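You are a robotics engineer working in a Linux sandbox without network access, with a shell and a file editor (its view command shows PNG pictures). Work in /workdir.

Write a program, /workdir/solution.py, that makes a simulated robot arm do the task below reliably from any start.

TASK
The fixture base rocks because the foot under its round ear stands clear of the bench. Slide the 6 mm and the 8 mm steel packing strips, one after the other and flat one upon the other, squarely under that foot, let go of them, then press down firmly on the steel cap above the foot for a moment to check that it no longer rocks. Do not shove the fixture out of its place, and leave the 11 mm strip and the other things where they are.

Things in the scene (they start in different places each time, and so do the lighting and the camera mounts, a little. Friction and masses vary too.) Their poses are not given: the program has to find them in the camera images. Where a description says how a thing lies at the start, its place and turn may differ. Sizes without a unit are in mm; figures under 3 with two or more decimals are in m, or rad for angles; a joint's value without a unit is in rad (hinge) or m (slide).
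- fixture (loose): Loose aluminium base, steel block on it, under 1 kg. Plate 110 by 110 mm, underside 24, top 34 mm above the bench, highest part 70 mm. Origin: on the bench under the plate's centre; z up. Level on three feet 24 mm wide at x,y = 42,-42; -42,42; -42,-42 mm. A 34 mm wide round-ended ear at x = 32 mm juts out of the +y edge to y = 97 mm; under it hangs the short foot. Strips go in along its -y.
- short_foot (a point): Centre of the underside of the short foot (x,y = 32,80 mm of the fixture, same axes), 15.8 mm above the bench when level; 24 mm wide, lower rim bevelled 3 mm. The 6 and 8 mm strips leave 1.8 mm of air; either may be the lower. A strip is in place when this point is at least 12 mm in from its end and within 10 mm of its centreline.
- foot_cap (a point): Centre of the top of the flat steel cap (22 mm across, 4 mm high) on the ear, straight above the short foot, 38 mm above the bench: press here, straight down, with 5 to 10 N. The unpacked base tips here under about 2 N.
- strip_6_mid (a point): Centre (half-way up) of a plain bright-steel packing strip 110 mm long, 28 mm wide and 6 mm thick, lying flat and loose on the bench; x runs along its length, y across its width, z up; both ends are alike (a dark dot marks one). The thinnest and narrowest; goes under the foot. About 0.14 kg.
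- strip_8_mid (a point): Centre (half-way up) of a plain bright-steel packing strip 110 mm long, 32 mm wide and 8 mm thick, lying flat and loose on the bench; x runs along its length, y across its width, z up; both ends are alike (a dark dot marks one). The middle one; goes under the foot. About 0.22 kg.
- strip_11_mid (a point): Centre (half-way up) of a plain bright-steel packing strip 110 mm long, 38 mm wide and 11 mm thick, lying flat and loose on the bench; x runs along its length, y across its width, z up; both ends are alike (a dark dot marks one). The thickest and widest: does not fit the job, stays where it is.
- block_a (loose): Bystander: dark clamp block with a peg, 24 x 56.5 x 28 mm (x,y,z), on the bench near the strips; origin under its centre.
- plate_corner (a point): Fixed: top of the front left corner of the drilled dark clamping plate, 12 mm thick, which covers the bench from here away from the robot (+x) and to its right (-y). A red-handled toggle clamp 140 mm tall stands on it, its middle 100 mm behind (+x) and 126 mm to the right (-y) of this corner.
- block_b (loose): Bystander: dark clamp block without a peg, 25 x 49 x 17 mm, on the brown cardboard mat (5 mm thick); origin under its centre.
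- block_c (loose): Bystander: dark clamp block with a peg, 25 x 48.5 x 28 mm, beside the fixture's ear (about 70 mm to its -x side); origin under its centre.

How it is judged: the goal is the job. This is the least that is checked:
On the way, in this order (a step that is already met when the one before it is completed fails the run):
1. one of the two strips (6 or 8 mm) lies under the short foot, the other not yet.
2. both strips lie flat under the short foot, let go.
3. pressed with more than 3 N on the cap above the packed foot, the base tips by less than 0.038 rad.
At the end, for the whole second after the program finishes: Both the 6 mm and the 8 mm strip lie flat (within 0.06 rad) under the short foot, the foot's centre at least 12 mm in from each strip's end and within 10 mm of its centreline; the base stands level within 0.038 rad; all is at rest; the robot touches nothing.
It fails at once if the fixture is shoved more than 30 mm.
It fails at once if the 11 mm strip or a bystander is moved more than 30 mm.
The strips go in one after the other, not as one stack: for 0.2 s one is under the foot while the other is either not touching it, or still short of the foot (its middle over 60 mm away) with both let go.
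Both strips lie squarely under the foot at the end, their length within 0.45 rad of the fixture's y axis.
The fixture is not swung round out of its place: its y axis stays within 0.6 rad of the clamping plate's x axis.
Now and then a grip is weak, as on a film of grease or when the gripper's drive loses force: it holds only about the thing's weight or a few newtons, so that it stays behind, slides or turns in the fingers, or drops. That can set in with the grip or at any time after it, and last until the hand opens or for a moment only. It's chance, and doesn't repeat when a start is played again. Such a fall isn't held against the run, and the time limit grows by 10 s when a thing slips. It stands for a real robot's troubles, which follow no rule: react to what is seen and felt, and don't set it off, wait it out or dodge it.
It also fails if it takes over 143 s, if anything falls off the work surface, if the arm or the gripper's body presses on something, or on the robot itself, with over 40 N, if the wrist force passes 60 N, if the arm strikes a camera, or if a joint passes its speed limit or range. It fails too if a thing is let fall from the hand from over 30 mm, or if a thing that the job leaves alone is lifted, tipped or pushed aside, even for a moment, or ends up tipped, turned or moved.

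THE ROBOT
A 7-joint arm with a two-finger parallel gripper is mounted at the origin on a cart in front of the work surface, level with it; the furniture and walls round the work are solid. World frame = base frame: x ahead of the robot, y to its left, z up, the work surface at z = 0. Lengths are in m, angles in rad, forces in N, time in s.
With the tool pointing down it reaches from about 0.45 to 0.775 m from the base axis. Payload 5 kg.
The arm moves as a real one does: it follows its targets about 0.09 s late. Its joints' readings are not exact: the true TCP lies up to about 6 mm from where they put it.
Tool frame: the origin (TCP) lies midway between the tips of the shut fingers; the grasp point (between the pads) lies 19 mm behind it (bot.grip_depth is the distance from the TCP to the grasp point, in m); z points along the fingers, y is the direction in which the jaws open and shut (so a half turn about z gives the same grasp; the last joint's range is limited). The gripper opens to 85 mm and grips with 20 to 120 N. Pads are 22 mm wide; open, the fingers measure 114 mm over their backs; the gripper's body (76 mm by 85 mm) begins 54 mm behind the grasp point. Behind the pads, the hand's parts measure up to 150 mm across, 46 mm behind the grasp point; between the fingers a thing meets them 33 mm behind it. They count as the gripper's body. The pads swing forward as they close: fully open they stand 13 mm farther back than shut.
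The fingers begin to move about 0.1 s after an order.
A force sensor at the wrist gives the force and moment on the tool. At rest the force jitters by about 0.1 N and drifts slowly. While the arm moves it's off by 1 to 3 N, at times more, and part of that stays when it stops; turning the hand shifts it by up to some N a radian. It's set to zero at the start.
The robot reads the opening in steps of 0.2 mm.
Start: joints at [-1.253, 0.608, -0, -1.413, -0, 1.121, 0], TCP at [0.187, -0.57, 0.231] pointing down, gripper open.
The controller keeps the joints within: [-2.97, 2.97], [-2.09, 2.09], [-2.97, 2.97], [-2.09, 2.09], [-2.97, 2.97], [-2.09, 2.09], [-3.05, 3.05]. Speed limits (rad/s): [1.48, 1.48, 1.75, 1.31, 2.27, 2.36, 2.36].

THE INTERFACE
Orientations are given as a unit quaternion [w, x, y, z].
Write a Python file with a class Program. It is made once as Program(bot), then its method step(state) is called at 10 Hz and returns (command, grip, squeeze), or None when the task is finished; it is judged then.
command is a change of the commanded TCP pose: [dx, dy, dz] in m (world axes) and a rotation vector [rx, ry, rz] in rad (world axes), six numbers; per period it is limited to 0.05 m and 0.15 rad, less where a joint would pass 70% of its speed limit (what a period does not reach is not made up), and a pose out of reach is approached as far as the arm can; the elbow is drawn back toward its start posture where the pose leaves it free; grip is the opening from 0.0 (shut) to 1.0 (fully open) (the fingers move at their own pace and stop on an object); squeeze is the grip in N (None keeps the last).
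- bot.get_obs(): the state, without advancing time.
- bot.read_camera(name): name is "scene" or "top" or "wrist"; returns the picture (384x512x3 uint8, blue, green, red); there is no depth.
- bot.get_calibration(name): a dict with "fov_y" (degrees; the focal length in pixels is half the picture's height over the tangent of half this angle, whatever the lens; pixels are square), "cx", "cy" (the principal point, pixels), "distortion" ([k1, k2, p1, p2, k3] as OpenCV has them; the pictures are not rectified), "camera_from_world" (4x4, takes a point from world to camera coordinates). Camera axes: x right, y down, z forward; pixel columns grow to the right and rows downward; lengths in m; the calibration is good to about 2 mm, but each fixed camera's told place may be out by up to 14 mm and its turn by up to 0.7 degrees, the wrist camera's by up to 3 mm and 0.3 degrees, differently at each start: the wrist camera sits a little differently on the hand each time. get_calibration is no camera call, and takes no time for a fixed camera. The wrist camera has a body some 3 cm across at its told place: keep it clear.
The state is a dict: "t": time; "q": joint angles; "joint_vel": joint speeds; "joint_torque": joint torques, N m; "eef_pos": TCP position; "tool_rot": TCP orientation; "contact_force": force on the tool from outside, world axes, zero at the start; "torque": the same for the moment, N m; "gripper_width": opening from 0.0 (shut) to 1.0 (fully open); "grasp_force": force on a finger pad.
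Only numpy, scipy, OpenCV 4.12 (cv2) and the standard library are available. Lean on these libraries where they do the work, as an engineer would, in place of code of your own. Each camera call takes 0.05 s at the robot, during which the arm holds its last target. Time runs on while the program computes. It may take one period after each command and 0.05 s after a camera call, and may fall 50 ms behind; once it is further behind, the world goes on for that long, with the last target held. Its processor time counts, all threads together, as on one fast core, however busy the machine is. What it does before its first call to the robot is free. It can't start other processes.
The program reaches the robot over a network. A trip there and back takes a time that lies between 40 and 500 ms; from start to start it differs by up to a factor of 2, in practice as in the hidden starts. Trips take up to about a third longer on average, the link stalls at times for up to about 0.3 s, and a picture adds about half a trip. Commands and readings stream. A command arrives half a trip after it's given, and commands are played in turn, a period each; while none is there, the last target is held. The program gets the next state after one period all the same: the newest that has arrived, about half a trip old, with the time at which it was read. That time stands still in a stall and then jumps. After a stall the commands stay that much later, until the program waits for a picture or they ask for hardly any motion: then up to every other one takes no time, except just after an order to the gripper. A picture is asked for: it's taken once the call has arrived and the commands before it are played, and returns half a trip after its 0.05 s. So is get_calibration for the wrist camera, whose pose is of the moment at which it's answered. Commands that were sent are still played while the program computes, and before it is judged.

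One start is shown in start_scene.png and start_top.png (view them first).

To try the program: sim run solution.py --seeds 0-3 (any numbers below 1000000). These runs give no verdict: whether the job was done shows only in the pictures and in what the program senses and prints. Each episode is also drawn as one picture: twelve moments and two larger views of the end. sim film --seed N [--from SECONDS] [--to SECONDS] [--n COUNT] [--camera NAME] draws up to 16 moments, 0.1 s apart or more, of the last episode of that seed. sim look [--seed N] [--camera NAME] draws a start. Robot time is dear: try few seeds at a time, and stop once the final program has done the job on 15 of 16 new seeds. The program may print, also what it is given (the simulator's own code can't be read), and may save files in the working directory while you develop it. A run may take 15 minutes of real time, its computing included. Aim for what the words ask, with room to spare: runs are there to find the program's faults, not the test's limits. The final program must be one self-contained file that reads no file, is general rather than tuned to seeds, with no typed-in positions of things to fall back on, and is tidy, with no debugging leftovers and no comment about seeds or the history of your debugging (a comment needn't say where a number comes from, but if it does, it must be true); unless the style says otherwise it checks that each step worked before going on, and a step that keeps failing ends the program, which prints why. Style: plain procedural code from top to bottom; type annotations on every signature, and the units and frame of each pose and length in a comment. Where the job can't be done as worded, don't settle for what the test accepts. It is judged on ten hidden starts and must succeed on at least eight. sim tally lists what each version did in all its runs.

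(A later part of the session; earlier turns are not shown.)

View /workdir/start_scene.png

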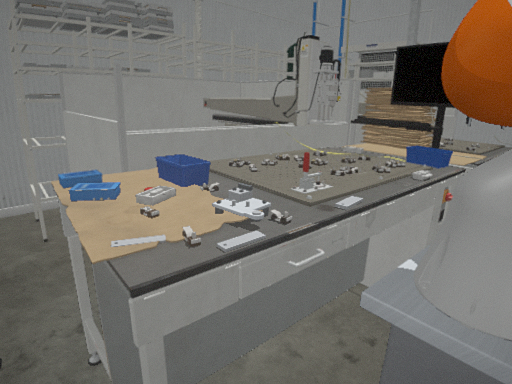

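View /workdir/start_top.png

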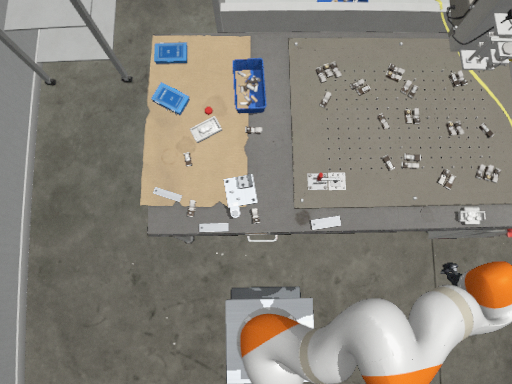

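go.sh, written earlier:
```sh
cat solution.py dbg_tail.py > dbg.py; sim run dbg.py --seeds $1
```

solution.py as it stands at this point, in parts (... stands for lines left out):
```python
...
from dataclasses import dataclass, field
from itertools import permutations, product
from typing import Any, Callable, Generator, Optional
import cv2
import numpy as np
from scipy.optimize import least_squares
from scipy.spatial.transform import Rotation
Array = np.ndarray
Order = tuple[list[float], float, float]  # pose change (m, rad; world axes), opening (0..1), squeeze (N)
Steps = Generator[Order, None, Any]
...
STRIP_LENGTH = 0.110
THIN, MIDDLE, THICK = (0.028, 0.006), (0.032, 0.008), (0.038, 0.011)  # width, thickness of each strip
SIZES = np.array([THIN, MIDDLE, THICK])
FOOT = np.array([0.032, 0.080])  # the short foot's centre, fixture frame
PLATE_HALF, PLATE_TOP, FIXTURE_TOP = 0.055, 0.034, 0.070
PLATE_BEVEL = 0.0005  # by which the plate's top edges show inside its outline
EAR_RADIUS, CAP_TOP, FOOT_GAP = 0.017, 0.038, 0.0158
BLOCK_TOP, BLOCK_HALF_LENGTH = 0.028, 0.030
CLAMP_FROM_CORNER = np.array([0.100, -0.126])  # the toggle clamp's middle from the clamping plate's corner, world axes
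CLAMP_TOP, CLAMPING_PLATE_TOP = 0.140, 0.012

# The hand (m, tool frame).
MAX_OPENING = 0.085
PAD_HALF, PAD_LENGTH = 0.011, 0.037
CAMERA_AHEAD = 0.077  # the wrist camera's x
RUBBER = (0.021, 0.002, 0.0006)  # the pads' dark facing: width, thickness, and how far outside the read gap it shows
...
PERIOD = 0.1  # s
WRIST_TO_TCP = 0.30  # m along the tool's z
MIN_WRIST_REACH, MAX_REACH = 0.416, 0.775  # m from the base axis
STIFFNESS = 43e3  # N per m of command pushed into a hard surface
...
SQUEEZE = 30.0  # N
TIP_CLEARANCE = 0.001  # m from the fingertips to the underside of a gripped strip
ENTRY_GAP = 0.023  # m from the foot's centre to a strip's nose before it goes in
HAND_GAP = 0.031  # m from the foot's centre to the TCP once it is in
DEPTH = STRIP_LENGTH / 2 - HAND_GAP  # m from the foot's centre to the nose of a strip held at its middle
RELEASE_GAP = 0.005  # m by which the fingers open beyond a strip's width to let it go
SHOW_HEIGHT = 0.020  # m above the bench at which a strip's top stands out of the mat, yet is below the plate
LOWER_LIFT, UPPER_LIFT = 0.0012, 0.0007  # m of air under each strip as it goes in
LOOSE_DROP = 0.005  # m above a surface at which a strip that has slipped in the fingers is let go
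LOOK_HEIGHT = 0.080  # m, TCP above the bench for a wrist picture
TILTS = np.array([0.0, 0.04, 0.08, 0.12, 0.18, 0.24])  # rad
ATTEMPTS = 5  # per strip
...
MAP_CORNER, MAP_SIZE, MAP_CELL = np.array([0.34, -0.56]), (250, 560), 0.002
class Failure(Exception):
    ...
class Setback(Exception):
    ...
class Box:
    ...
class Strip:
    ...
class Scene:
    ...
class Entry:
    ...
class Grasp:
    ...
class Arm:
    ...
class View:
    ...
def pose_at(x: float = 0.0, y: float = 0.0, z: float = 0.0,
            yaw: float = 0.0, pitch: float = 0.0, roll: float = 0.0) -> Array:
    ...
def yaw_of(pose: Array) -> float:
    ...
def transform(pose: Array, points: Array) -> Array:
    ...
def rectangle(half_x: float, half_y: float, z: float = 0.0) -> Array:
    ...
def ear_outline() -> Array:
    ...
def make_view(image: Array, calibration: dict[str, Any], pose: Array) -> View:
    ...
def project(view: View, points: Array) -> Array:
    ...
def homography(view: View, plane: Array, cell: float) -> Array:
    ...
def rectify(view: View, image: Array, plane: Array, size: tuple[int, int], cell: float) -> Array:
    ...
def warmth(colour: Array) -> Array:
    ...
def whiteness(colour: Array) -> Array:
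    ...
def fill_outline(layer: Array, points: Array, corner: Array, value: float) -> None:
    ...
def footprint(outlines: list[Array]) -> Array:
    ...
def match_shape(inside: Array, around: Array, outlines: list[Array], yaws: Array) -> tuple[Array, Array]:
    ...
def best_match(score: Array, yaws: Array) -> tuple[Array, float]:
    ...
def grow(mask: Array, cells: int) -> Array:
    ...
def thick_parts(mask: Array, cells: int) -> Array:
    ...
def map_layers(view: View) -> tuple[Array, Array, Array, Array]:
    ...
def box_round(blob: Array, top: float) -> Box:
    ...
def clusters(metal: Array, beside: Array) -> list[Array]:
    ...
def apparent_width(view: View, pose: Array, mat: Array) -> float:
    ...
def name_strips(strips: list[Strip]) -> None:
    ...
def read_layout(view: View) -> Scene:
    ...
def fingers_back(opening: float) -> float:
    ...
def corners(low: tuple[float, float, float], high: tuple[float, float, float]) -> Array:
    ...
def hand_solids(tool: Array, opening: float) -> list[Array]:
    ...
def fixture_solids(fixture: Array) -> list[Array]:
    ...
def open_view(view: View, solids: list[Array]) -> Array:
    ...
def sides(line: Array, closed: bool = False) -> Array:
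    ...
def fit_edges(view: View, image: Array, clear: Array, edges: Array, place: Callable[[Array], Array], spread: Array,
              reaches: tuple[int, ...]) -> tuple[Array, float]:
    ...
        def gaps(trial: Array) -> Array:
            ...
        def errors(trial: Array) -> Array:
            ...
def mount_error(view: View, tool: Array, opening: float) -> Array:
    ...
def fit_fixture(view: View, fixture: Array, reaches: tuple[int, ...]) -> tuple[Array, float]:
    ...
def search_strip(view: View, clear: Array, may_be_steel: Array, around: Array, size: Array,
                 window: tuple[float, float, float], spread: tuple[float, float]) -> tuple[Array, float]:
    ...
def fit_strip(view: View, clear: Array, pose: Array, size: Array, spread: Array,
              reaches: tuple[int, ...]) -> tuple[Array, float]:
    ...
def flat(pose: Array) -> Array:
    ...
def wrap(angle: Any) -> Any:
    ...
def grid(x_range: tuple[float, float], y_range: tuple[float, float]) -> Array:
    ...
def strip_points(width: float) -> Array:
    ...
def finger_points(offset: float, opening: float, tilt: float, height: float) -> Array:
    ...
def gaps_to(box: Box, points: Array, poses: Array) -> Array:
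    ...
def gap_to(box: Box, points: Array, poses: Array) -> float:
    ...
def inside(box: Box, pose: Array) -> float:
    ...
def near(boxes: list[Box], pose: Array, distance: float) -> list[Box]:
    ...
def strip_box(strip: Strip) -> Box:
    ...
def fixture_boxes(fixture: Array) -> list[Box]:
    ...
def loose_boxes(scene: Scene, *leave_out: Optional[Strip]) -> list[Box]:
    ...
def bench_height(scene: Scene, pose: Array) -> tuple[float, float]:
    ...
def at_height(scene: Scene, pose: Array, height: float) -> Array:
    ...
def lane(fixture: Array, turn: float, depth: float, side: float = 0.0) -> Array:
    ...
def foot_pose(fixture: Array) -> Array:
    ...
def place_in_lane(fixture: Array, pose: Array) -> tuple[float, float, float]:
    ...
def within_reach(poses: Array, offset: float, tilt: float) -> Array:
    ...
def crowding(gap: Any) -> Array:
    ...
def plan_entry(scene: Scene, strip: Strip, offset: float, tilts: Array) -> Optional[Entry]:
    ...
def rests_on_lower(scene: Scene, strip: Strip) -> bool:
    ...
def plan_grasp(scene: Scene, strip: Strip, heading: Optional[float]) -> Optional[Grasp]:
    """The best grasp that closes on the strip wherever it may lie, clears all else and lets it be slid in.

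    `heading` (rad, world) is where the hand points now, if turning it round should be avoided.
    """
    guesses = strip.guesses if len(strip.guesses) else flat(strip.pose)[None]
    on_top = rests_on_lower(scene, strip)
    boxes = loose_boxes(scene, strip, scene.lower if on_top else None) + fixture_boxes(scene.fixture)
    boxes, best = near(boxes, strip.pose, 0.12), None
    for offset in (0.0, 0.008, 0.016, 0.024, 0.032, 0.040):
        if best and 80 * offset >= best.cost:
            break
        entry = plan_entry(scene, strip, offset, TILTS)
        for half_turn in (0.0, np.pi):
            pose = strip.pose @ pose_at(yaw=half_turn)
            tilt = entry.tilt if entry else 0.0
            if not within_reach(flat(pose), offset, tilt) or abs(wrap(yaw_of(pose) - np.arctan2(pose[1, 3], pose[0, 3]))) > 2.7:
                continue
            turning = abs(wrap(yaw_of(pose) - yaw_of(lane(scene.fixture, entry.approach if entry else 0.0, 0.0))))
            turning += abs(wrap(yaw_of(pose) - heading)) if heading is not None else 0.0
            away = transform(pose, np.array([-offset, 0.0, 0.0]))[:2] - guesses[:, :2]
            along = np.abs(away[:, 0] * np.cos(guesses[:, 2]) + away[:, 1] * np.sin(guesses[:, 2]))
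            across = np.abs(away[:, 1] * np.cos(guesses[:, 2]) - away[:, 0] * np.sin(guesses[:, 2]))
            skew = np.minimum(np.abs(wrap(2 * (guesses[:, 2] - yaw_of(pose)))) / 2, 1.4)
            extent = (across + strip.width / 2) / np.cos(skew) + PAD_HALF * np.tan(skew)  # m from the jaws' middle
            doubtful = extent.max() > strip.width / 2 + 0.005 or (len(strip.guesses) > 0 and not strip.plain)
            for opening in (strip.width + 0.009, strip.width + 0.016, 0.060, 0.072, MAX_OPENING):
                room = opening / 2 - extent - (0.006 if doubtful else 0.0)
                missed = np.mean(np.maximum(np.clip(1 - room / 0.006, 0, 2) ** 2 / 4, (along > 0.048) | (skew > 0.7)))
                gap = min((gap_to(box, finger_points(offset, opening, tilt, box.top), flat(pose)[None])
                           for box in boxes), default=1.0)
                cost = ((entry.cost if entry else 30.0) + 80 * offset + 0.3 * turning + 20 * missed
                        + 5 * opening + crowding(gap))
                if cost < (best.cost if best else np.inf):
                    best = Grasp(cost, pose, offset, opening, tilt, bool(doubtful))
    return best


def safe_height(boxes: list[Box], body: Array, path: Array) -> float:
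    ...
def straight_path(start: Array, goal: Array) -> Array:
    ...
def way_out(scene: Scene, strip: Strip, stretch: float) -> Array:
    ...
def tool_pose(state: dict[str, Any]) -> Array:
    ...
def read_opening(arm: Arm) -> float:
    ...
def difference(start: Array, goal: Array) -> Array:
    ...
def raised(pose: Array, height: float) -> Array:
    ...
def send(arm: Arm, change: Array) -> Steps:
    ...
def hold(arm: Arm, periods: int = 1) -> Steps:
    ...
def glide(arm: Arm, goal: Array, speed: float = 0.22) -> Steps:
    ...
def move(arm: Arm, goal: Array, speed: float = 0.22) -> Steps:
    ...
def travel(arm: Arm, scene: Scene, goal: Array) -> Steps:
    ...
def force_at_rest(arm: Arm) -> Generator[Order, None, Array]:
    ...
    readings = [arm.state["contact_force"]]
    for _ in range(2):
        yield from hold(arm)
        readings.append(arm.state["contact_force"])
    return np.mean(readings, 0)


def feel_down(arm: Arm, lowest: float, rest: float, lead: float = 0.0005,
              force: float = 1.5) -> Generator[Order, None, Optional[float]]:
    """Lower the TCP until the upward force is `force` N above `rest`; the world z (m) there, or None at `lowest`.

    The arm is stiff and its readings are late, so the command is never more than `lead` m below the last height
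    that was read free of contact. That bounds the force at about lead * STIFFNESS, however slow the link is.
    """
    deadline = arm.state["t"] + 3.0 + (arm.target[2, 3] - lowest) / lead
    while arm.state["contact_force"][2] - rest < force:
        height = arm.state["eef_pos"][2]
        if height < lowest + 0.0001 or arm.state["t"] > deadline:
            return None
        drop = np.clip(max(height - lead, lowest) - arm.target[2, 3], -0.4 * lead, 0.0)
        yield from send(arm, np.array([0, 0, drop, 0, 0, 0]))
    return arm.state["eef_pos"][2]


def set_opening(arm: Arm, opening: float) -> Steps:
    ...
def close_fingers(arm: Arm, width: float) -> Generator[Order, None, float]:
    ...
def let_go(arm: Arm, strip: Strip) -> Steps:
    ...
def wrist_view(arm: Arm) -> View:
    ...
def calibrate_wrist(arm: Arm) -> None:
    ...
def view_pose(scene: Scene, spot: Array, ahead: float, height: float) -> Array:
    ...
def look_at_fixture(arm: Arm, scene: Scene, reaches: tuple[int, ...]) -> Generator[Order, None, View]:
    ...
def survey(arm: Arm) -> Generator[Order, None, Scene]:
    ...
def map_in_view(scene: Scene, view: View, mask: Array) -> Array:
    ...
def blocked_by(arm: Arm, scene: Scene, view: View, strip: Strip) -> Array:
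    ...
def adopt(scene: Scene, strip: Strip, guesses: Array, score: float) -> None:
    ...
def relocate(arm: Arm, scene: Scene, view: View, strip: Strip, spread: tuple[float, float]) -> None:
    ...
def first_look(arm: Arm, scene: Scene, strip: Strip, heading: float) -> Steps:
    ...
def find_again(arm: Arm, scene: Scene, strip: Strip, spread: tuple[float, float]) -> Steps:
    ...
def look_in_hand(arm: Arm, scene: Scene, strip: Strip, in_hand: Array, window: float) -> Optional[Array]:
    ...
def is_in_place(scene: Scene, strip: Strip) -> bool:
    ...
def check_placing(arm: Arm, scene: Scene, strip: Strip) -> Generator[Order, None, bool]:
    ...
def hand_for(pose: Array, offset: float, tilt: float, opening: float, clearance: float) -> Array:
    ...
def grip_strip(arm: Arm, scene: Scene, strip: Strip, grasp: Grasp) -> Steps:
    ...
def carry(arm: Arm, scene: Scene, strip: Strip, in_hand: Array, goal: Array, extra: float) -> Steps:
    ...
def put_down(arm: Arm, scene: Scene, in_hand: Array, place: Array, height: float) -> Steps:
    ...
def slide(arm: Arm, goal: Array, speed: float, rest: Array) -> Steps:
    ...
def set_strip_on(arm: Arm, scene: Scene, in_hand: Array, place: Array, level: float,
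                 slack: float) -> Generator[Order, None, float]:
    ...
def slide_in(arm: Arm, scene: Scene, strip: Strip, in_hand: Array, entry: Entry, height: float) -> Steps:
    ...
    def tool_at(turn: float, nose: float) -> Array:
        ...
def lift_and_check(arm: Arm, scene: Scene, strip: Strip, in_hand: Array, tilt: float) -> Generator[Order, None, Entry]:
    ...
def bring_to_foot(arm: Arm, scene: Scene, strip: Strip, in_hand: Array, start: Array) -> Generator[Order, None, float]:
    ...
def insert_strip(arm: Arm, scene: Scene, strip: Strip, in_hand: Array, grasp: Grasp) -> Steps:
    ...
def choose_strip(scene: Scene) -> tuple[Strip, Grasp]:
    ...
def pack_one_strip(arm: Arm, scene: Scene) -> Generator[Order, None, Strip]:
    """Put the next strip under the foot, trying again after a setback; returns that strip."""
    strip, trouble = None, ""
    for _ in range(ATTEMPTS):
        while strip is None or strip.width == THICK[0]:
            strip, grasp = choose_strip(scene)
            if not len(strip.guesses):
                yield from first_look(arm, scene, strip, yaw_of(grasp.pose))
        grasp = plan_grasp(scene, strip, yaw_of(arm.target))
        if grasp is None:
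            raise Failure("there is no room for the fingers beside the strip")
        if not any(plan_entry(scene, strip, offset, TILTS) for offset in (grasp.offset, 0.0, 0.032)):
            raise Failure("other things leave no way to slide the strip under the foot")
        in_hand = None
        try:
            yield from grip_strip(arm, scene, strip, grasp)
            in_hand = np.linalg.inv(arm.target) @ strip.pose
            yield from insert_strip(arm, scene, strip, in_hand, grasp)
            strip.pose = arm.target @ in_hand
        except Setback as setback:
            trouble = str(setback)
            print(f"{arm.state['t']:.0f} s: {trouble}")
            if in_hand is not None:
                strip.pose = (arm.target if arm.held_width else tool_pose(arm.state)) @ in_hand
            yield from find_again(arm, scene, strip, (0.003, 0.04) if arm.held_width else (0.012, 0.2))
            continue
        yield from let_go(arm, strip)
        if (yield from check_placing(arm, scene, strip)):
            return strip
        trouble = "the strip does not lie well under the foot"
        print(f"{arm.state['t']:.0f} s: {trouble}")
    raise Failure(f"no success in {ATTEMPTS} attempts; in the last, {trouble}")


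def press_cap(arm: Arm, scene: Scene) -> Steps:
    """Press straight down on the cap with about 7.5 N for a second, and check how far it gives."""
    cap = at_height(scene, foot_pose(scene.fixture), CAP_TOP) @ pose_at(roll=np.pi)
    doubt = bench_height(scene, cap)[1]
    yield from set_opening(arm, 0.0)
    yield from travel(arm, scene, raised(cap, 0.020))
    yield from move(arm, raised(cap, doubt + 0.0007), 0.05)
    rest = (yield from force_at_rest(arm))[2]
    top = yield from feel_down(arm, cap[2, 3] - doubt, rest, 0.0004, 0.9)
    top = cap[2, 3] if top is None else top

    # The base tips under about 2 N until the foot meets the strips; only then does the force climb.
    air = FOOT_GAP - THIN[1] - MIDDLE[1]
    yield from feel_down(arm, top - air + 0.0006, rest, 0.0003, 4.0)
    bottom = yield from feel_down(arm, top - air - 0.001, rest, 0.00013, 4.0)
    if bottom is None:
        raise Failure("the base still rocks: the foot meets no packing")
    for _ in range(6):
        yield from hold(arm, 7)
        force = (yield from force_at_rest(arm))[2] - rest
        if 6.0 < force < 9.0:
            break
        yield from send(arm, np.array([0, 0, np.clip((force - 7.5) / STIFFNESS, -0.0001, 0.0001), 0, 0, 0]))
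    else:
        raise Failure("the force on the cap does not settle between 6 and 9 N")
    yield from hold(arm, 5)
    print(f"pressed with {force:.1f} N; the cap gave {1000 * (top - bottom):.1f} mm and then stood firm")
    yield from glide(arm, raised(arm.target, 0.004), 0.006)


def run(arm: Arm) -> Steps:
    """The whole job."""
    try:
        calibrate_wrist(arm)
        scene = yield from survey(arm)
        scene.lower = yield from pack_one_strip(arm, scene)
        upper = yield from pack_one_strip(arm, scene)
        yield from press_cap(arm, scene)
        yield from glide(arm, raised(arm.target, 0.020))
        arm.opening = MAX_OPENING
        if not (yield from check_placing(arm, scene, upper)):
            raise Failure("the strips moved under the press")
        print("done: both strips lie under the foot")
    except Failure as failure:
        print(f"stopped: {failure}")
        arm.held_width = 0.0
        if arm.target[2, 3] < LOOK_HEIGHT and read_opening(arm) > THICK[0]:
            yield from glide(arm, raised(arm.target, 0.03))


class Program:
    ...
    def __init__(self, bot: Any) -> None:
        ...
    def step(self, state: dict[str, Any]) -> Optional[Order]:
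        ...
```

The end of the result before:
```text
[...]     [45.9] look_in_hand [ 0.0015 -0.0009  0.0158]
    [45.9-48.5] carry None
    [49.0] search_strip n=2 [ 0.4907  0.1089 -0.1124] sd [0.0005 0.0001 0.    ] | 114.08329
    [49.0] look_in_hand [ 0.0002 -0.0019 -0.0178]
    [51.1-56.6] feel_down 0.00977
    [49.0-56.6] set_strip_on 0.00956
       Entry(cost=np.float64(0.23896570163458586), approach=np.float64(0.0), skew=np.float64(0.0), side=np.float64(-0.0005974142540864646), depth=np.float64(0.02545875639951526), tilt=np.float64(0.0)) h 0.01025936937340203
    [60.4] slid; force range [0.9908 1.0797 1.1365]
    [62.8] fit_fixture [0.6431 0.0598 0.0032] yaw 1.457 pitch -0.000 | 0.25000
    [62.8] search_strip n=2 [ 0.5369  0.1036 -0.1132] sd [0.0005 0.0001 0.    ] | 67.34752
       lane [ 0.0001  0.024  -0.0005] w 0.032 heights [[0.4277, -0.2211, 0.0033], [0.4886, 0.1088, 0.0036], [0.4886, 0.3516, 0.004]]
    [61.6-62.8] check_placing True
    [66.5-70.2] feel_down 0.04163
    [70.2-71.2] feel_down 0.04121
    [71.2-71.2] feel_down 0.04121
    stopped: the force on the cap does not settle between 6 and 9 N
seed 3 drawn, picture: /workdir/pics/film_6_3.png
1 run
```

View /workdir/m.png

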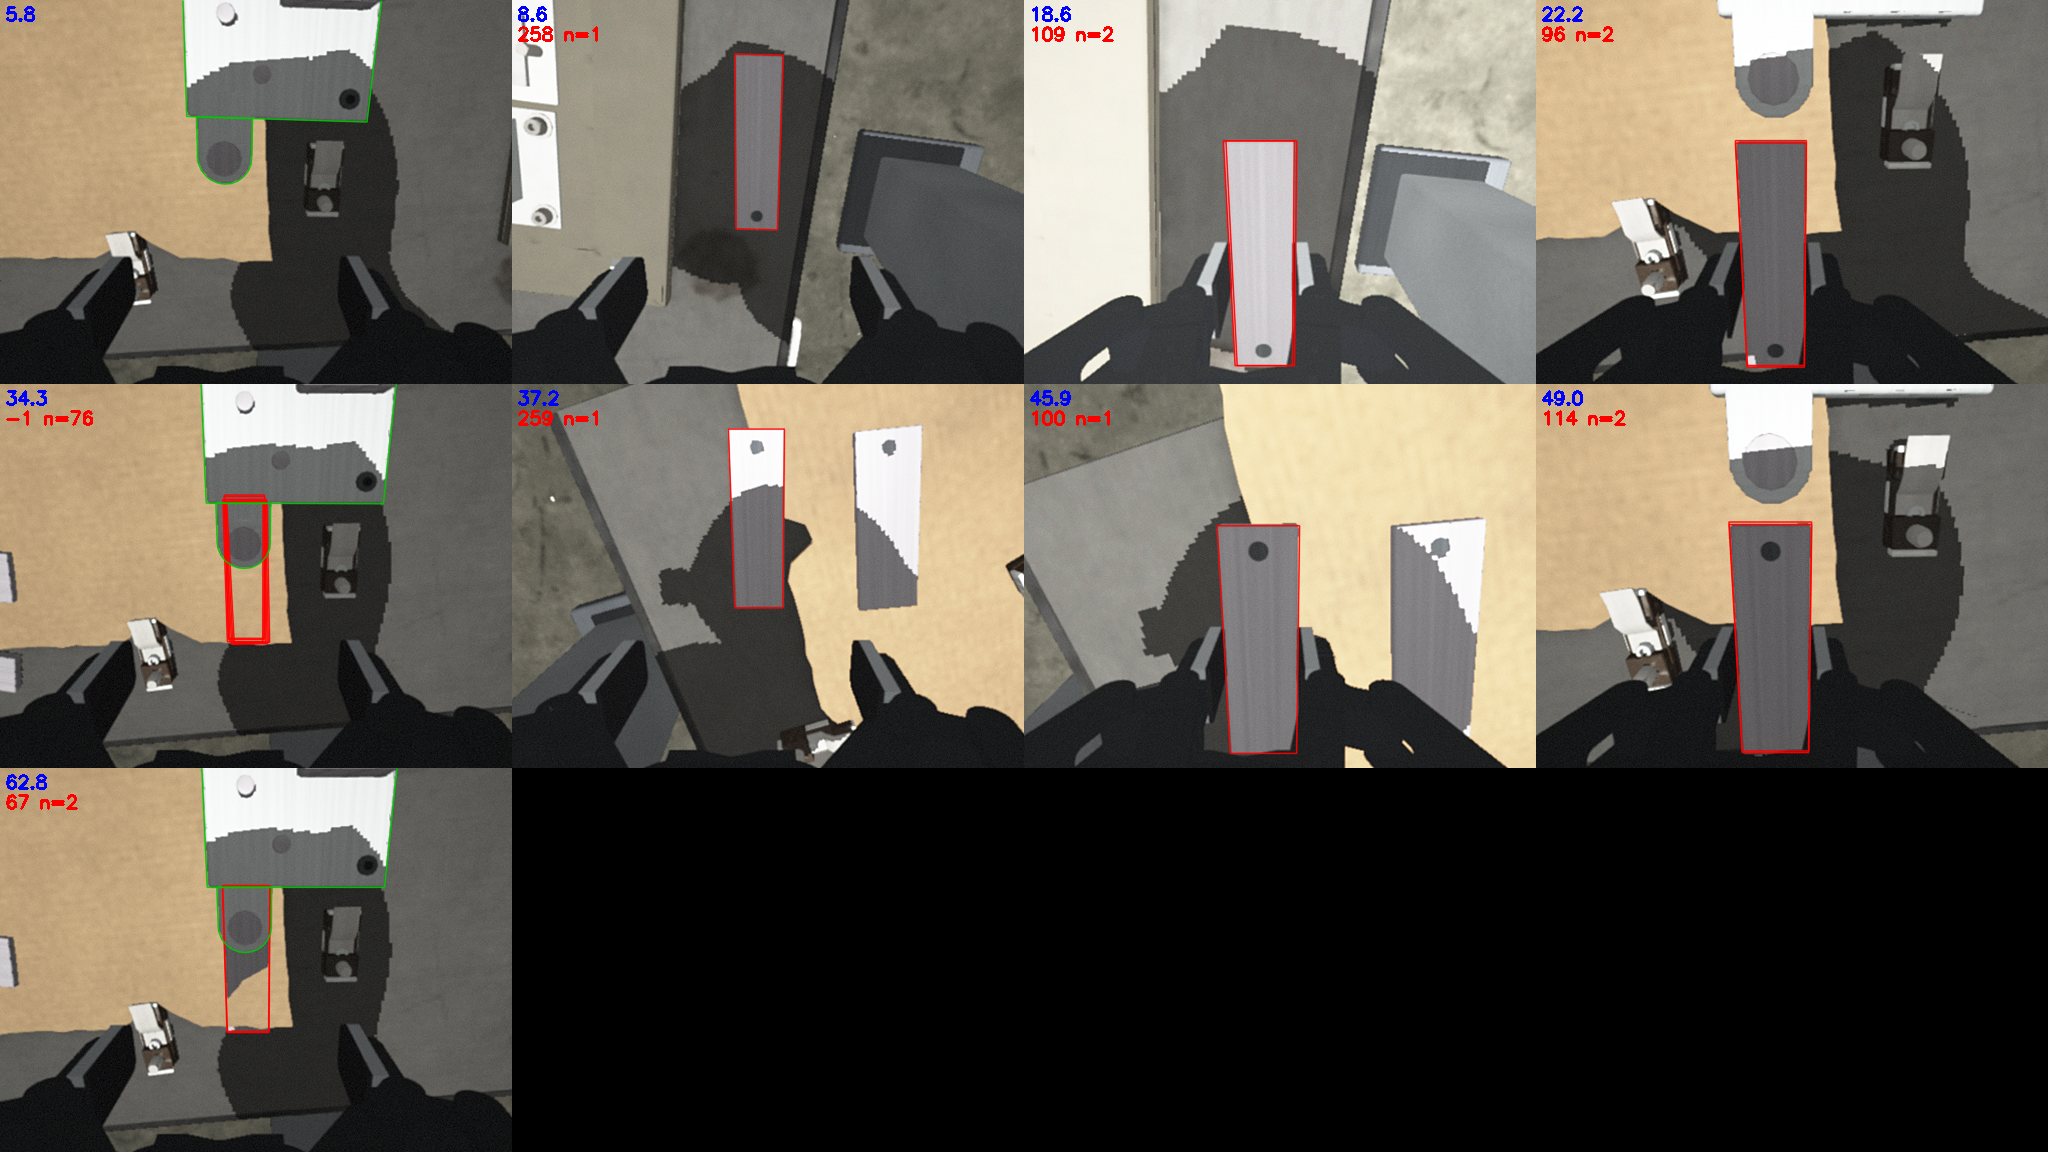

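```bash
cd /workdir; cat > tr.py <<'E'
import pickle,sys,numpy as np
np.set_printoptions(precision=2,suppress=True,linewidth=220)
D=pickle.load(open(sys.argv[1],'rb')); a,b=float(sys.argv[2]),float(sys.argv[3]); k=int(sys.argv[4]) if len(sys.argv)>4 else 1
for st,tg in D['trace'][::k]:
    if a<st['t']<b: print('%.2f'%st['t'],st['eef_pos']*1e3,'cmd %.2f'%(tg[2]*1e3),st['contact_force'],'w %.1f g %.1f'%(st['gripper_width']*85,st['grasp_force']))
E
python3 tr.py $(ls -t d/r_* | head -1) 69 79 2
```

```text
69.08 [567.25 100.65  42.4 ] cmd 42.00 [-0.12 -0.17 -0.53] w 0.0 g 0.0
69.28 [567.25 100.65  42.32] cmd 41.92 [-0.04 -0.17 -0.1 ] w 0.0 g 0.0
69.47 [567.25 100.65  42.16] cmd 41.76 [-0.12 -0.08  0.11] w 0.0 g 0.0
69.67 [567.25 100.65  41.98] cmd 41.58 [-0.27 -0.3  -0.11] w 0.0 g 0.0
69.82 [567.25 100.65  41.92] cmd 41.52 [ 0.01 -0.07 -0.23] w 0.0 g 0.0
70.10 [567.25 100.65  41.69] cmd 41.30 [ 0.11  0.12 -0.13] w 0.0 g 0.0
70.24 [567.25 100.66  41.63] cmd 41.30 [-0.57 -0.14  2.25] w 0.0 g 1.2
70.50 [567.24 100.68  41.55] cmd 41.25 [-1.21  0.2   2.61] w 0.0 g 1.5
70.70 [567.2  100.72  41.37] cmd 41.07 [-1.92  0.75  3.45] w 0.0 g 1.9
70.87 [567.2  100.72  41.37] cmd 41.07 [-1.55  0.69  3.51] w 0.0 g 1.9
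71.09 [567.18 100.74  41.28] cmd 40.98 [-2.01  1.    3.76] w 0.0 g 2.1
71.29 [567.15 100.78  41.15] cmd 40.98 [-2.37  1.42  4.39] w -0.0 g 2.2
71.48 [567.14 100.79  41.13] cmd 40.98 [-2.49  1.29  4.37] w -0.0 g 2.3
71.59 [567.14 100.8   41.09] cmd 40.98 [-2.54  1.61  4.41] w -0.0 g 2.3
71.79 [567.13 100.81  41.06] cmd 40.98 [-2.44  1.32  4.31] w -0.0 g 2.4
72.08 [567.13 100.81  41.06] cmd 40.91 [-2.86  1.81  4.28] w -0.0 g 2.4
72.30 [567.13 100.8   41.06] cmd 40.91 [-2.71  1.88  4.64] w -0.0 g 2.4
72.49 [567.13 100.81  41.05] cmd 40.91 [-2.76  1.57  4.38] w -0.0 g 2.4
72.67 [567.11 100.82  40.99] cmd 40.91 [-3.07  1.71  4.81] w -0.0 g 2.5
72.89 [567.11 100.82  40.99] cmd 40.91 [-3.22  1.68  4.8 ] w -0.0 g 2.5
73.08 [567.11 100.83  40.99] cmd 40.85 [-3.01  1.81  4.94] w -0.0 g 2.5
73.21 [567.11 100.83  40.99] cmd 40.85 [-3.12  1.66  4.55] w -0.0 g 2.5
73.45 [567.11 100.82  40.99] cmd 40.85 [-3.08  1.61  4.69] w -0.0 g 2.5
73.67 [567.14 100.81  40.94] cmd 40.85 [-2.97  1.36  4.6 ] w -0.0 g 2.4
73.89 [567.14 100.81  40.93] cmd 40.85 [-2.47  1.19  4.62] w -0.0 g 2.4
74.10 [567.14 100.81  40.93] cmd 40.78 [-2.75  1.74  4.66] w -0.0 g 2.4
74.28 [567.14 100.81  40.93] cmd 40.78 [-2.66  1.59  4.55] w -0.0 g 2.4
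74.42 [567.14 100.81  40.93] cmd 40.78 [-2.72  1.54  4.71] w -0.0 g 2.4
74.70 [567.13 100.82  40.87] cmd 40.78 [-2.69  1.69  4.91] w -0.0 g 2.5
74.90 [567.13 100.83  40.86] cmd 40.78 [-2.9   1.79  4.69] w -0.0 g 2.5
75.09 [567.13 100.83  40.86] cmd 40.72 [-2.84  1.67  4.76] w -0.0 g 2.5
75.25 [567.13 100.82  40.86] cmd 40.72 [-2.91  1.48  4.83] w -0.0 g 2.5
75.50 [567.13 100.83  40.86] cmd 40.72 [-2.89  1.74  4.83] w -0.0 g 2.5
75.68 [567.14 100.82  40.81] cmd 40.72 [-2.51  1.83  4.65] w -0.0 g 2.4
75.90 [567.15 100.82  40.8 ] cmd 40.72 [-2.92  1.78  4.48] w -0.0 g 2.4
76.03 [567.15 100.81  40.8 ] cmd 40.65 [-2.71  1.48  4.77] w -0.0 g 2.4
76.28 [567.15 100.81  40.8 ] cmd 40.65 [-2.82  1.51  4.61] w -0.0 g 2.4
76.46 [567.15 100.81  40.8 ] cmd 40.65 [-2.84  1.4   4.66] w -0.0 g 2.4
76.68 [567.13 100.83  40.74] cmd 40.65 [-2.9   1.95  4.78] w -0.0 g 2.5
76.90 [567.13 100.83  40.74] cmd 40.65 [-2.98  1.79  4.78] w -0.0 g 2.5
77.07 [567.13 100.83  40.74] cmd 40.59 [-3.07  1.86  4.73] w -0.0 g 2.5
```

```bash
cd /workdir; python3 - <<'E'
exec(open('ed.py').read())
rep("(0.0, 0.008, 0.016, 0.024, 0.032, 0.040)","(0.004, 0.011, 0.018, 0.025, 0.032, 0.039)")
rep("(grasp.offset, 0.0, 0.032)","(grasp.offset, 0.004, 0.032)")
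rep('''lead: float = 0.0005,
              force: float = 1.5) ->''','''lead: float = 0.0005, force: float = 1.5,
              drift: tuple[float, float] = (0.0, 0.0)) ->''')
rep("however slow the link is.\n","however slow the link is.\n    `drift` is the world x, y travel per unit of descent.\n")
rep("np.array([0, 0, drop, 0, 0, 0]))\n    return","drop * np.array([-drift[0], -drift[1], 1, 0, 0, 0]))\n    return")
cut("    # The base tips under about","    print(f\"pressed",'''    # The base tips under about 2 N until the foot meets the strips; only then does the force climb.
    # The fingertips go along with the cap's slight swing, so that they push on it only downward.
    drift = tuple(scene.fixture[:2, :2] @ np.ones(2) / np.sqrt(2) * CAP_TOP / TIPPING_ARM)
    air, most = FOOT_GAP - THIN[1] - MIDDLE[1], MAX_TIP * TIPPING_ARM
    yield from feel_down(arm, top - air + 0.0003, rest, 0.00025, 5.0, drift)
    yield from feel_down(arm, top - most, rest, 0.00013, 5.0, drift)
    for _ in range(8):
        yield from hold(arm, 6)
        force, gave = (yield from force_at_rest(arm))[2] - rest, top - arm.state["eef_pos"][2]
        if 6.0 < force < 9.0 or gave > most - 0.0002:
            break
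        yield from send(arm, np.array([0, 0, np.clip((force - 7.5) / STIFFNESS, -0.0001, 0.0001), 0, 0, 0]))
    yield from hold(arm, 5)
    yield from glide(arm, raised(arm.target, 0.003) @ pose_at(), 0.004)
    if not 6.0 < force < 9.0:
        raise Failure(f"the base still rocks: the cap gave {1000 * gave:.1f} mm under {force:.1f} N")
''')
cut("    print(f\"pressed","\n\ndef run",'''    print(f"pressed with {force:.1f} N: the cap gave {1000 * gave:.1f} mm and then stood firm")
''')
rep("raised(arm.target, 0.003) @ pose_at()","pose_at(*(-air * np.array(drift)), air + 0.0005) @ arm.target")
rep("BLOCK_TOP, BLOCK_HALF","TIPPING_ARM, MAX_TIP = 0.067, 0.038  # m from the cap to the line the base tips about; rad it may tip when packed\nBLOCK_TOP, BLOCK_HALF")
rep("        yield from glide(arm, raised(arm.target, 0.020))\n        arm.opening = MAX","        yield from glide(arm, raised(arm.target, 0.020))\n        arm.opening = MAX")
done()
E
cat > sh.sh <<'E'
grep -v "plan_grasp\|carry None" | cut -c1-210
E
bash go.sh 0-2 | tee log.txt | bash sh.sh
```

```text
seed 0: ran (111.37 s, 1.46 s of it while the program computed)
  peaks (forces smoothed over 0.04 s; joint_speed as a share of its limit): {'wrist_N': 16.25, 'joint_speed': 0.61}
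  printed:
    d/r_17992192720_3239.pkl
    [0.0] mount_error [-0.0018  0.001   0.0006] | 0.14800
    [8.1] fit_fixture [0.5497 0.1141 0.0029] yaw 2.079 pitch -0.000 | 0.29600
    [10.8] search_strip n=1 [0.4732 0.2975 1.5108] sd [0. 0. 0.] | 252.72892
    [10.8] search_strip n=3 [0.4752 0.2983 1.5108] sd [0.0019 0.0001 0.0118] | 71.12702
    [10.8] search_strip n=3 [0.4783 0.2981 1.4858] sd [0.0001 0.0008 0.    ] | 105.15659
    [14.2-18.1] feel_down 0.00214
    [19.0-20.2] close_fingers 0.02653
    [21.3] search_strip n=1 [0.4733 0.2985 1.5108] sd [0. 0. 0.] | 134.29870
    [21.3] look_in_hand [ 0.0008 -0.0007  0.0106]
    [24.7] search_strip n=1 [0.4034 0.0561 0.6589] sd [0. 0. 0.] | 115.25819
    [24.7] look_in_hand [ 0.0001 -0.0008  0.0011]
    [27.4-35.0] feel_down 0.00422
    [24.7-35.0] set_strip_on 0.00279
       Entry(cost=np.float64(0.6873279052729238), approach=np.float64(0.15000000000000002), skew=np.float64(0.0), side=0.0, depth=np.float64(0.026101583579080885), tilt=np.float64(0.08)) h 0.00398701379958531
    [38.8] slid; force range [1.0609 1.3572 1.3246]
    [41.2] fit_fixture [0.5497 0.1144 0.0027] yaw 2.077 pitch -0.000 | 0.27000
    [41.2] search_strip n=2 [0.4377 0.0894 0.5086] sd [0.0004 0.0002 0.    ] | 123.84178
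       lane [0.0019 0.0255 0.0006] w 0.028 heights [[0.473, 0.2935, 0.0035], [0.3988, 0.0524, 0.0028]]
    [40.0-41.2] check_placing True
    [44.6] search_strip n=5 [ 0.4262 -0.2947  1.5708] sd [0.0019 0.0005 0.01  ] | 67.30048
    [44.6] search_strip n=1 [ 0.4242 -0.2947  1.5708] sd [0. 0. 0.] | 262.89715
    [44.6] search_strip n=2 [ 0.4282 -0.2947  1.5708] sd [0.0035 0.     0.    ] | 57.11309
    [48.1-52.5] feel_down 0.00108
    [53.3-54.4] close_fingers 0.03081
    [55.4] search_strip n=135 [ 0.4242 -0.2947  1.5708] sd [0.0008 0.013  0.    ] | 0.00000
    [55.4] look_in_hand None
    57 s: the strip does not sit level in the fingers
    [59.5] search_strip n=2 [ 0.4242 -0.2957  1.5708] sd [0.0005 0.     0.    ] | 267.04663
    [63.0-64.4] feel_down 0.00112
    [65.3-66.3] close_fingers 0.03081
    [67.5] search_strip n=135 [ 0.4246 -0.2957  1.5708] sd [0.0008 0.013  0.    ] | 0.00000
    [67.5] look_in_hand None
    69 s: the strip does not sit level in the fingers
    [71.5] search_strip n=2 [ 0.4247 -0.2957  1.5708] sd [0.0005 0.     0.    ] | 270.46410
    [75.1-76.7] feel_down 0.00108
    [77.4-78.4] close_fingers 0.03081
    [79.6] search_strip n=135 [ 0.4251 -0.2957  1.5708] sd [0.0008 0.013  0.    ] | 0.00000
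    [79.6] look_in_hand None
    81 s: the strip does not sit level in the fingers
    [83.7] search_strip n=2 [ 0.4262 -0.2957  1.5708] sd [0.0005 0.     0.    ] | 270.15860
    [87.6-89.2] feel_down 0.00107
    [90.2-91.2] close_fingers 0.03081
    [92.4] search_strip n=135 [ 0.4256 -0.2957  1.5708] sd [0.0008 0.013  0.    ] | 0.00000
    [92.4] look_in_hand None
    94 s: the strip does not sit level in the fingers
    [96.4] search_strip n=1 [ 0.4267 -0.2957  1.5708] sd [0. 0. 0.] | 269.73358
    [100.1-101.6] feel_down 0.00107
    [102.5-103.7] close_fingers 0.03081
    [104.9] search_strip n=135 [ 0.4266 -0.2957  1.5708] sd [0.0008 0.013  0.    ] | 0.00000
    [104.9] look_in_hand None
    106 s: the strip does not sit level in the fingers
    [109.0] search_strip n=1 [ 0.4267 -0.2957  1.5708] sd [0. 0. 0.] | 268.60697
    stopped: no success in 5 attempts; in the last, the strip does not sit level in the fingers
seed 1: stopped at 143.01 s: out of time (143.01 s, 1.8 s of it while the program computed)
  peaks (forces smoothed over 0.04 s; joint_speed as a share of its limit): {'wrist_N': 17.01, 'joint_speed': 0.66}
  printed:
    d/r_17992192720_3240.pkl
    [0.0] mount_error [-0.0014 -0.002   0.0011] | 0.14700
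    [7.5] fit_fixture [0.5267 0.0336 0.0024] yaw 1.706 pitch -0.000 | 0.29400
    [10.8] search_strip n=14 [ 0.5359  0.1807 -1.8158] sd [0.0012 0.0006 0.0258] | 52.66773
    [10.8] search_strip n=15 [ 0.5338  0.1802 -1.8158] sd [0.0013 0.0007 0.0272] | 48.16181
    [10.8] search_strip n=10 [ 0.5309  0.1807 -1.7908] sd [0.0008 0.0005 0.0229] | 47.00899
    [14.4-16.8] feel_down 0.00175
    [17.6-18.7] close_fingers 0.02673
    [19.7] search_strip n=2 [ 0.535   0.1804 -1.8229] sd [0.0001 0.0005 0.    ] | 136.06463
    [19.7] look_in_hand [ 0.0007 -0.0008  0.023 ]
    [22.2] search_strip n=2 [ 0.3982  0.1195 -0.9652] sd [0.0003 0.0004 0.    ] | 118.60174
    [22.2] look_in_hand [-0.001  -0.0014  0.0122]
    [24.5-32.1] feel_down 0.00386
    [22.2-32.1] set_strip_on 0.00286
       Entry(cost=np.float64(1.2609737162208785), approach=np.float64(-1.1), skew=np.float64(0.0), side=0.0, depth=np.float64(0.0273592263034047), tilt=np.float64(0.04)) h 0.004062570668102757
    [37.7] slid; force range [1.32   1.9766 1.259 ]
    [40.1] fit_fixture [0.5267 0.0336 0.0024] yaw 1.705 pitch -0.000 | 0.27200
    [40.1] search_strip n=1 [0.4148 0.0507 0.1354] sd [0. 0. 0.] | 73.06647
       lane [ 0.0014  0.0263 -0.0001] w 0.028 heights [[0.536, 0.1843, 0.0036], [0.396, 0.1225, 0.0029]]
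    [38.9-40.1] check_placing True
    [43.4] search_strip n=2 [ 0.4398  0.3269 -1.6308] sd [0.002  0.0001 0.    ] | 78.08753
    [43.4] search_strip n=2 [ 0.4378  0.327  -1.6308] sd [0.     0.0005 0.    ] | 256.58216
    [43.4] search_strip n=1 [ 0.4407  0.3258 -1.6308] sd [0. 0. 0.] | 62.30207
    [46.3-48.3] feel_down 0.00111
    [49.1-50.1] close_fingers 0.03081
    [51.0] search_strip n=1 [ 0.4378  0.3265 -1.6308] sd [0. 0. 0.] | 168.53033
    [51.0] look_in_hand [-0.0003 -0.0009  0.0203]
    [53.8] search_strip n=1 [ 0.402   0.1209 -1.0167] sd [0. 0. 0.] | 172.67828
    [53.8] look_in_hand [-0.0001 -0.0012  0.0238]
    [55.4-65.7] feel_down None
    66 s: the strip met nothing where it should rest
    [67.8] search_strip n=1 [ 0.402   0.1209 -1.016 ] sd [0. 0. 0.] | 247.18047
    [70.9-72.6] feel_down 0.00026
    [73.4-74.3] close_fingers 0.03081
    [75.6] search_strip n=1 [ 0.4033  0.1267 -1.016 ] sd [0. 0. 0.] | 117.55776
    [75.6] look_in_hand [-0.0004 -0.0012  0.0089]
    [77.4] search_strip n=2 [ 0.3987  0.1187 -0.9664] sd [0.0003 0.0004 0.    ] | 106.05513
    [77.4] look_in_hand [-0.0001 -0.0013  0.0107]
    [79.5-88.4] feel_down None
    88 s: the strip met nothing where it should rest
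    [90.7] search_strip n=1 [ 0.3979  0.1182 -0.966 ] sd [0. 0. 0.] | 247.58082
    [93.9-95.5] feel_down 0.00028
    [96.2-97.1] close_fingers 0.03081
    [98.3] search_strip n=2 [ 0.3995  0.1233 -0.966 ] sd [0.0003 0.0004 0.    ] | 113.13560
    [98.3] look_in_hand [-0.0002 -0.001   0.0123]
    [99.9] search_strip n=1 [ 0.3992  0.118  -0.9662] sd [0. 0. 0.] | 115.92809
    [99.9] look_in_hand [-0.     -0.0011  0.0141]
    [102.0-110.7] feel_down None
    111 s: the strip met nothing where it should rest
    [112.9] search_strip n=1 [ 0.3979  0.1182 -0.966 ] sd [0. 0. 0.] | 246.13209
    [116.0-117.5] feel_down 0.00027
    [118.2-119.2] close_fingers 0.03081
    [120.4] search_strip n=1 [ 0.3995  0.1233 -0.966 ] sd [0. 0. 0.] | 122.36873
    [120.4] look_in_hand [ 0.     -0.0011  0.0094]
    [121.9] search_strip n=1 [ 0.3993  0.1184 -0.9661] sd [0. 0. 0.] | 117.05350
    [121.9] look_in_hand [-0.0001 -0.0012  0.0111]
    [124.1-132.2] feel_down None
    132 s: the strip met nothing where it should rest
    [134.4] search_strip n=1 [ 0.3979  0.1182 -0.966 ] sd [0. 0. 0.] | 245.39164
    [137.5-139.1] feel_down 0.00012
    [139.8-140.7] close_fingers 0.03081
    [141.9] search_strip n=2 [ 0.3995  0.1233 -0.966 ] sd [0.0003 0.0004 0.    ] | 116.94895
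    [141.9] look_in_hand [-0.0001 -0.0008  0.0134]
seed 2: ran (119.72 s, 1.87 s of it while the program computed)
  peaks (forces smoothed over 0.04 s; joint_speed as a share of its limit): {'wrist_N': 16.85, 'joint_speed': 0.58}
  printed:
    d/r_17992192718_3242.pkl
    [0.0] mount_error [-0.0024  0.0003  0.002 ] | 0.14900
    [6.8] fit_fixture [0.6571 0.0325 0.0042] yaw 1.428 pitch -0.000 | 0.30300
    [10.4] search_strip n=11 [ 0.5583  0.1619 -1.3008] sd [0.0007 0.0008 0.0167] | 53.54294
    [10.4] search_strip n=10 [ 0.5555  0.1614 -1.3258] sd [0.0007 0.0005 0.0187] | 53.67266
    [10.4] search_strip n=5 [ 0.5529  0.1597 -1.3258] sd [0.0004 0.0005 0.0122] | 54.08450
    [14.3-19.2] feel_down 0.00164
    [20.1-21.1] close_fingers 0.02673
    22 s: the strip dropped from the fingers
    [24.4] search_strip n=10 [ 0.5569  0.1616 -1.3235] sd [0.0005 0.0007 0.0175] | 50.90786
    [28.2-29.7] feel_down 0.00167
    [30.4-31.8] close_fingers 0.02673
    [32.8] search_strip n=1 [ 0.5557  0.1601 -1.326 ] sd [0. 0. 0.] | 150.51555
    [32.8] look_in_hand [ 0.0006 -0.0003  0.0094]
    [36.1] search_strip n=1 [ 0.5051  0.0856 -0.1428] sd [0. 0. 0.] | 140.25414
    [36.1] look_in_hand [-0.001  -0.0015  0.0183]
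    [38.9-47.4] feel_down 0.00421
    [36.1-47.4] set_strip_on 0.00366
       Entry(cost=np.float64(0.0), approach=np.float64(0.0), skew=np.float64(0.0), side=0.0, depth=np.float64(0.028616884293934813), tilt=np.float64(0.0)) h 0.004859019847870559
    [50.7] slid; force range [1.1261 0.915  1.1277]
    [53.2] fit_fixture [0.6573 0.0331 0.0039] yaw 1.428 pitch -0.000 | 0.28400
    [53.2] search_strip n=76 [ 0.5563  0.0793 -0.1425] sd [0.0015 0.0014 0.0186] | -0.77000
       lane [ 0.0004  0.0285 -0.0005] w 0.028 heights [[0.5568, 0.1657, 0.0039], [0.5555, 0.1652, 0.0039], [0.5007, 0.0873, 0.0037]]
    [52.0-53.2] check_placing True
    [55.8] search_strip n=3 [0.4719 0.281  0.9358] sd [0.0014 0.001  0.    ] | 84.71586
    [55.8] search_strip n=1 [0.4741 0.2806 0.9358] sd [0. 0. 0.] | 267.37829
    [55.8] search_strip n=2 [0.4765 0.2788 0.9358] sd [0.0006 0.0008 0.    ] | 67.02899
    [59.5-62.4] feel_down 0.00079
    [63.4-64.6] close_fingers 0.03081
    [65.6] search_strip n=2 [0.4749 0.28   0.9358] sd [0.0003 0.0004 0.    ] | 115.85262
    [65.6] look_in_hand [-0.0003 -0.002   0.0082]
    67 s: the strip does not sit level in the fingers
    [69.7] search_strip n=1 [0.4731 0.281  0.9358] sd [0. 0. 0.] | 241.04209
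    [73.3-74.9] feel_down 0.00079
    [75.8-76.9] close_fingers 0.03081
    [78.0] search_strip n=2 [0.4739 0.2804 0.9358] sd [0.0003 0.0004 0.    ] | 115.39239
    [78.0] look_in_hand [-0.0002 -0.0014  0.0216]
    [80.9] search_strip n=3 [ 0.5052  0.0858 -0.142 ] sd [0.0004 0.0005 0.    ] | 119.64947
    [80.9] look_in_hand [-0.0001 -0.0011  0.0125]
    [82.9-88.0] feel_down 0.00982
    [80.9-88.0] set_strip_on 0.00961
       Entry(cost=np.float64(0.2098735178640898), approach=np.float64(0.0), skew=np.float64(0.0), side=np.float64(-0.0005246837946602245), depth=np.float64(0.02783900628310441), tilt=np.float64(0.0)) h 0.010306
    [92.0] slid; force range [0.9424 0.7593 1.3325]
    [94.4] fit_fixture [0.6573 0.033  0.0039] yaw 1.428 pitch -0.000 | 0.27100
    [94.4] search_strip n=31 [ 0.5555  0.0785 -0.1678] sd [0.0019 0.0006 0.0227] | 33.67845
       lane [-0.0101  0.0277 -0.0014] w 0.032 heights [[0.5568, 0.1657, 0.0039], [0.5555, 0.1652, 0.0039], [0.5007, 0.0873, 0.0037], [0.4718, 0.2774, 0.0037], [0.4708, 0.2778, 0.0037]]
    [93.3-94.4] check_placing True
    [99.3-102.1] feel_down 0.04171
    [102.1-107.6] feel_down None
    [107.6-112.1] feel_down 0.04013
    pressed with 6.9 N: the cap gave 1.6 mm and then stood firm
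    [94.4-115.8] press_cap None
    [117.3] fit_fixture [0.6572 0.0331 0.004 ] yaw 1.428 pitch -0.000 | 0.27100
    [117.3] search_strip n=34 [ 0.5555  0.0789 -0.1783] sd [0.0016 0.0007 0.0201] | 33.36980
       lane [-0.0123  0.0278 -0.0014] w 0.032 heights [[0.5568, 0.1657, 0.0039], [0.5555, 0.1652, 0.0039], [0.5007, 0.0873, 0.0037], [0.4718, 0.2774, 0.0037], [0.4708, 0.2778, 0.0037]]
    [116.1-117.3] check_placing True
    done: both strips lie under the foot
seed 0 drawn, picture: /workdir/pics/film_9_0.png
seed 1 drawn, picture: /workdir/pics/film_9_1.png
seed 2 drawn, picture: /workdir/pics/film_9_2.png
3 run
```

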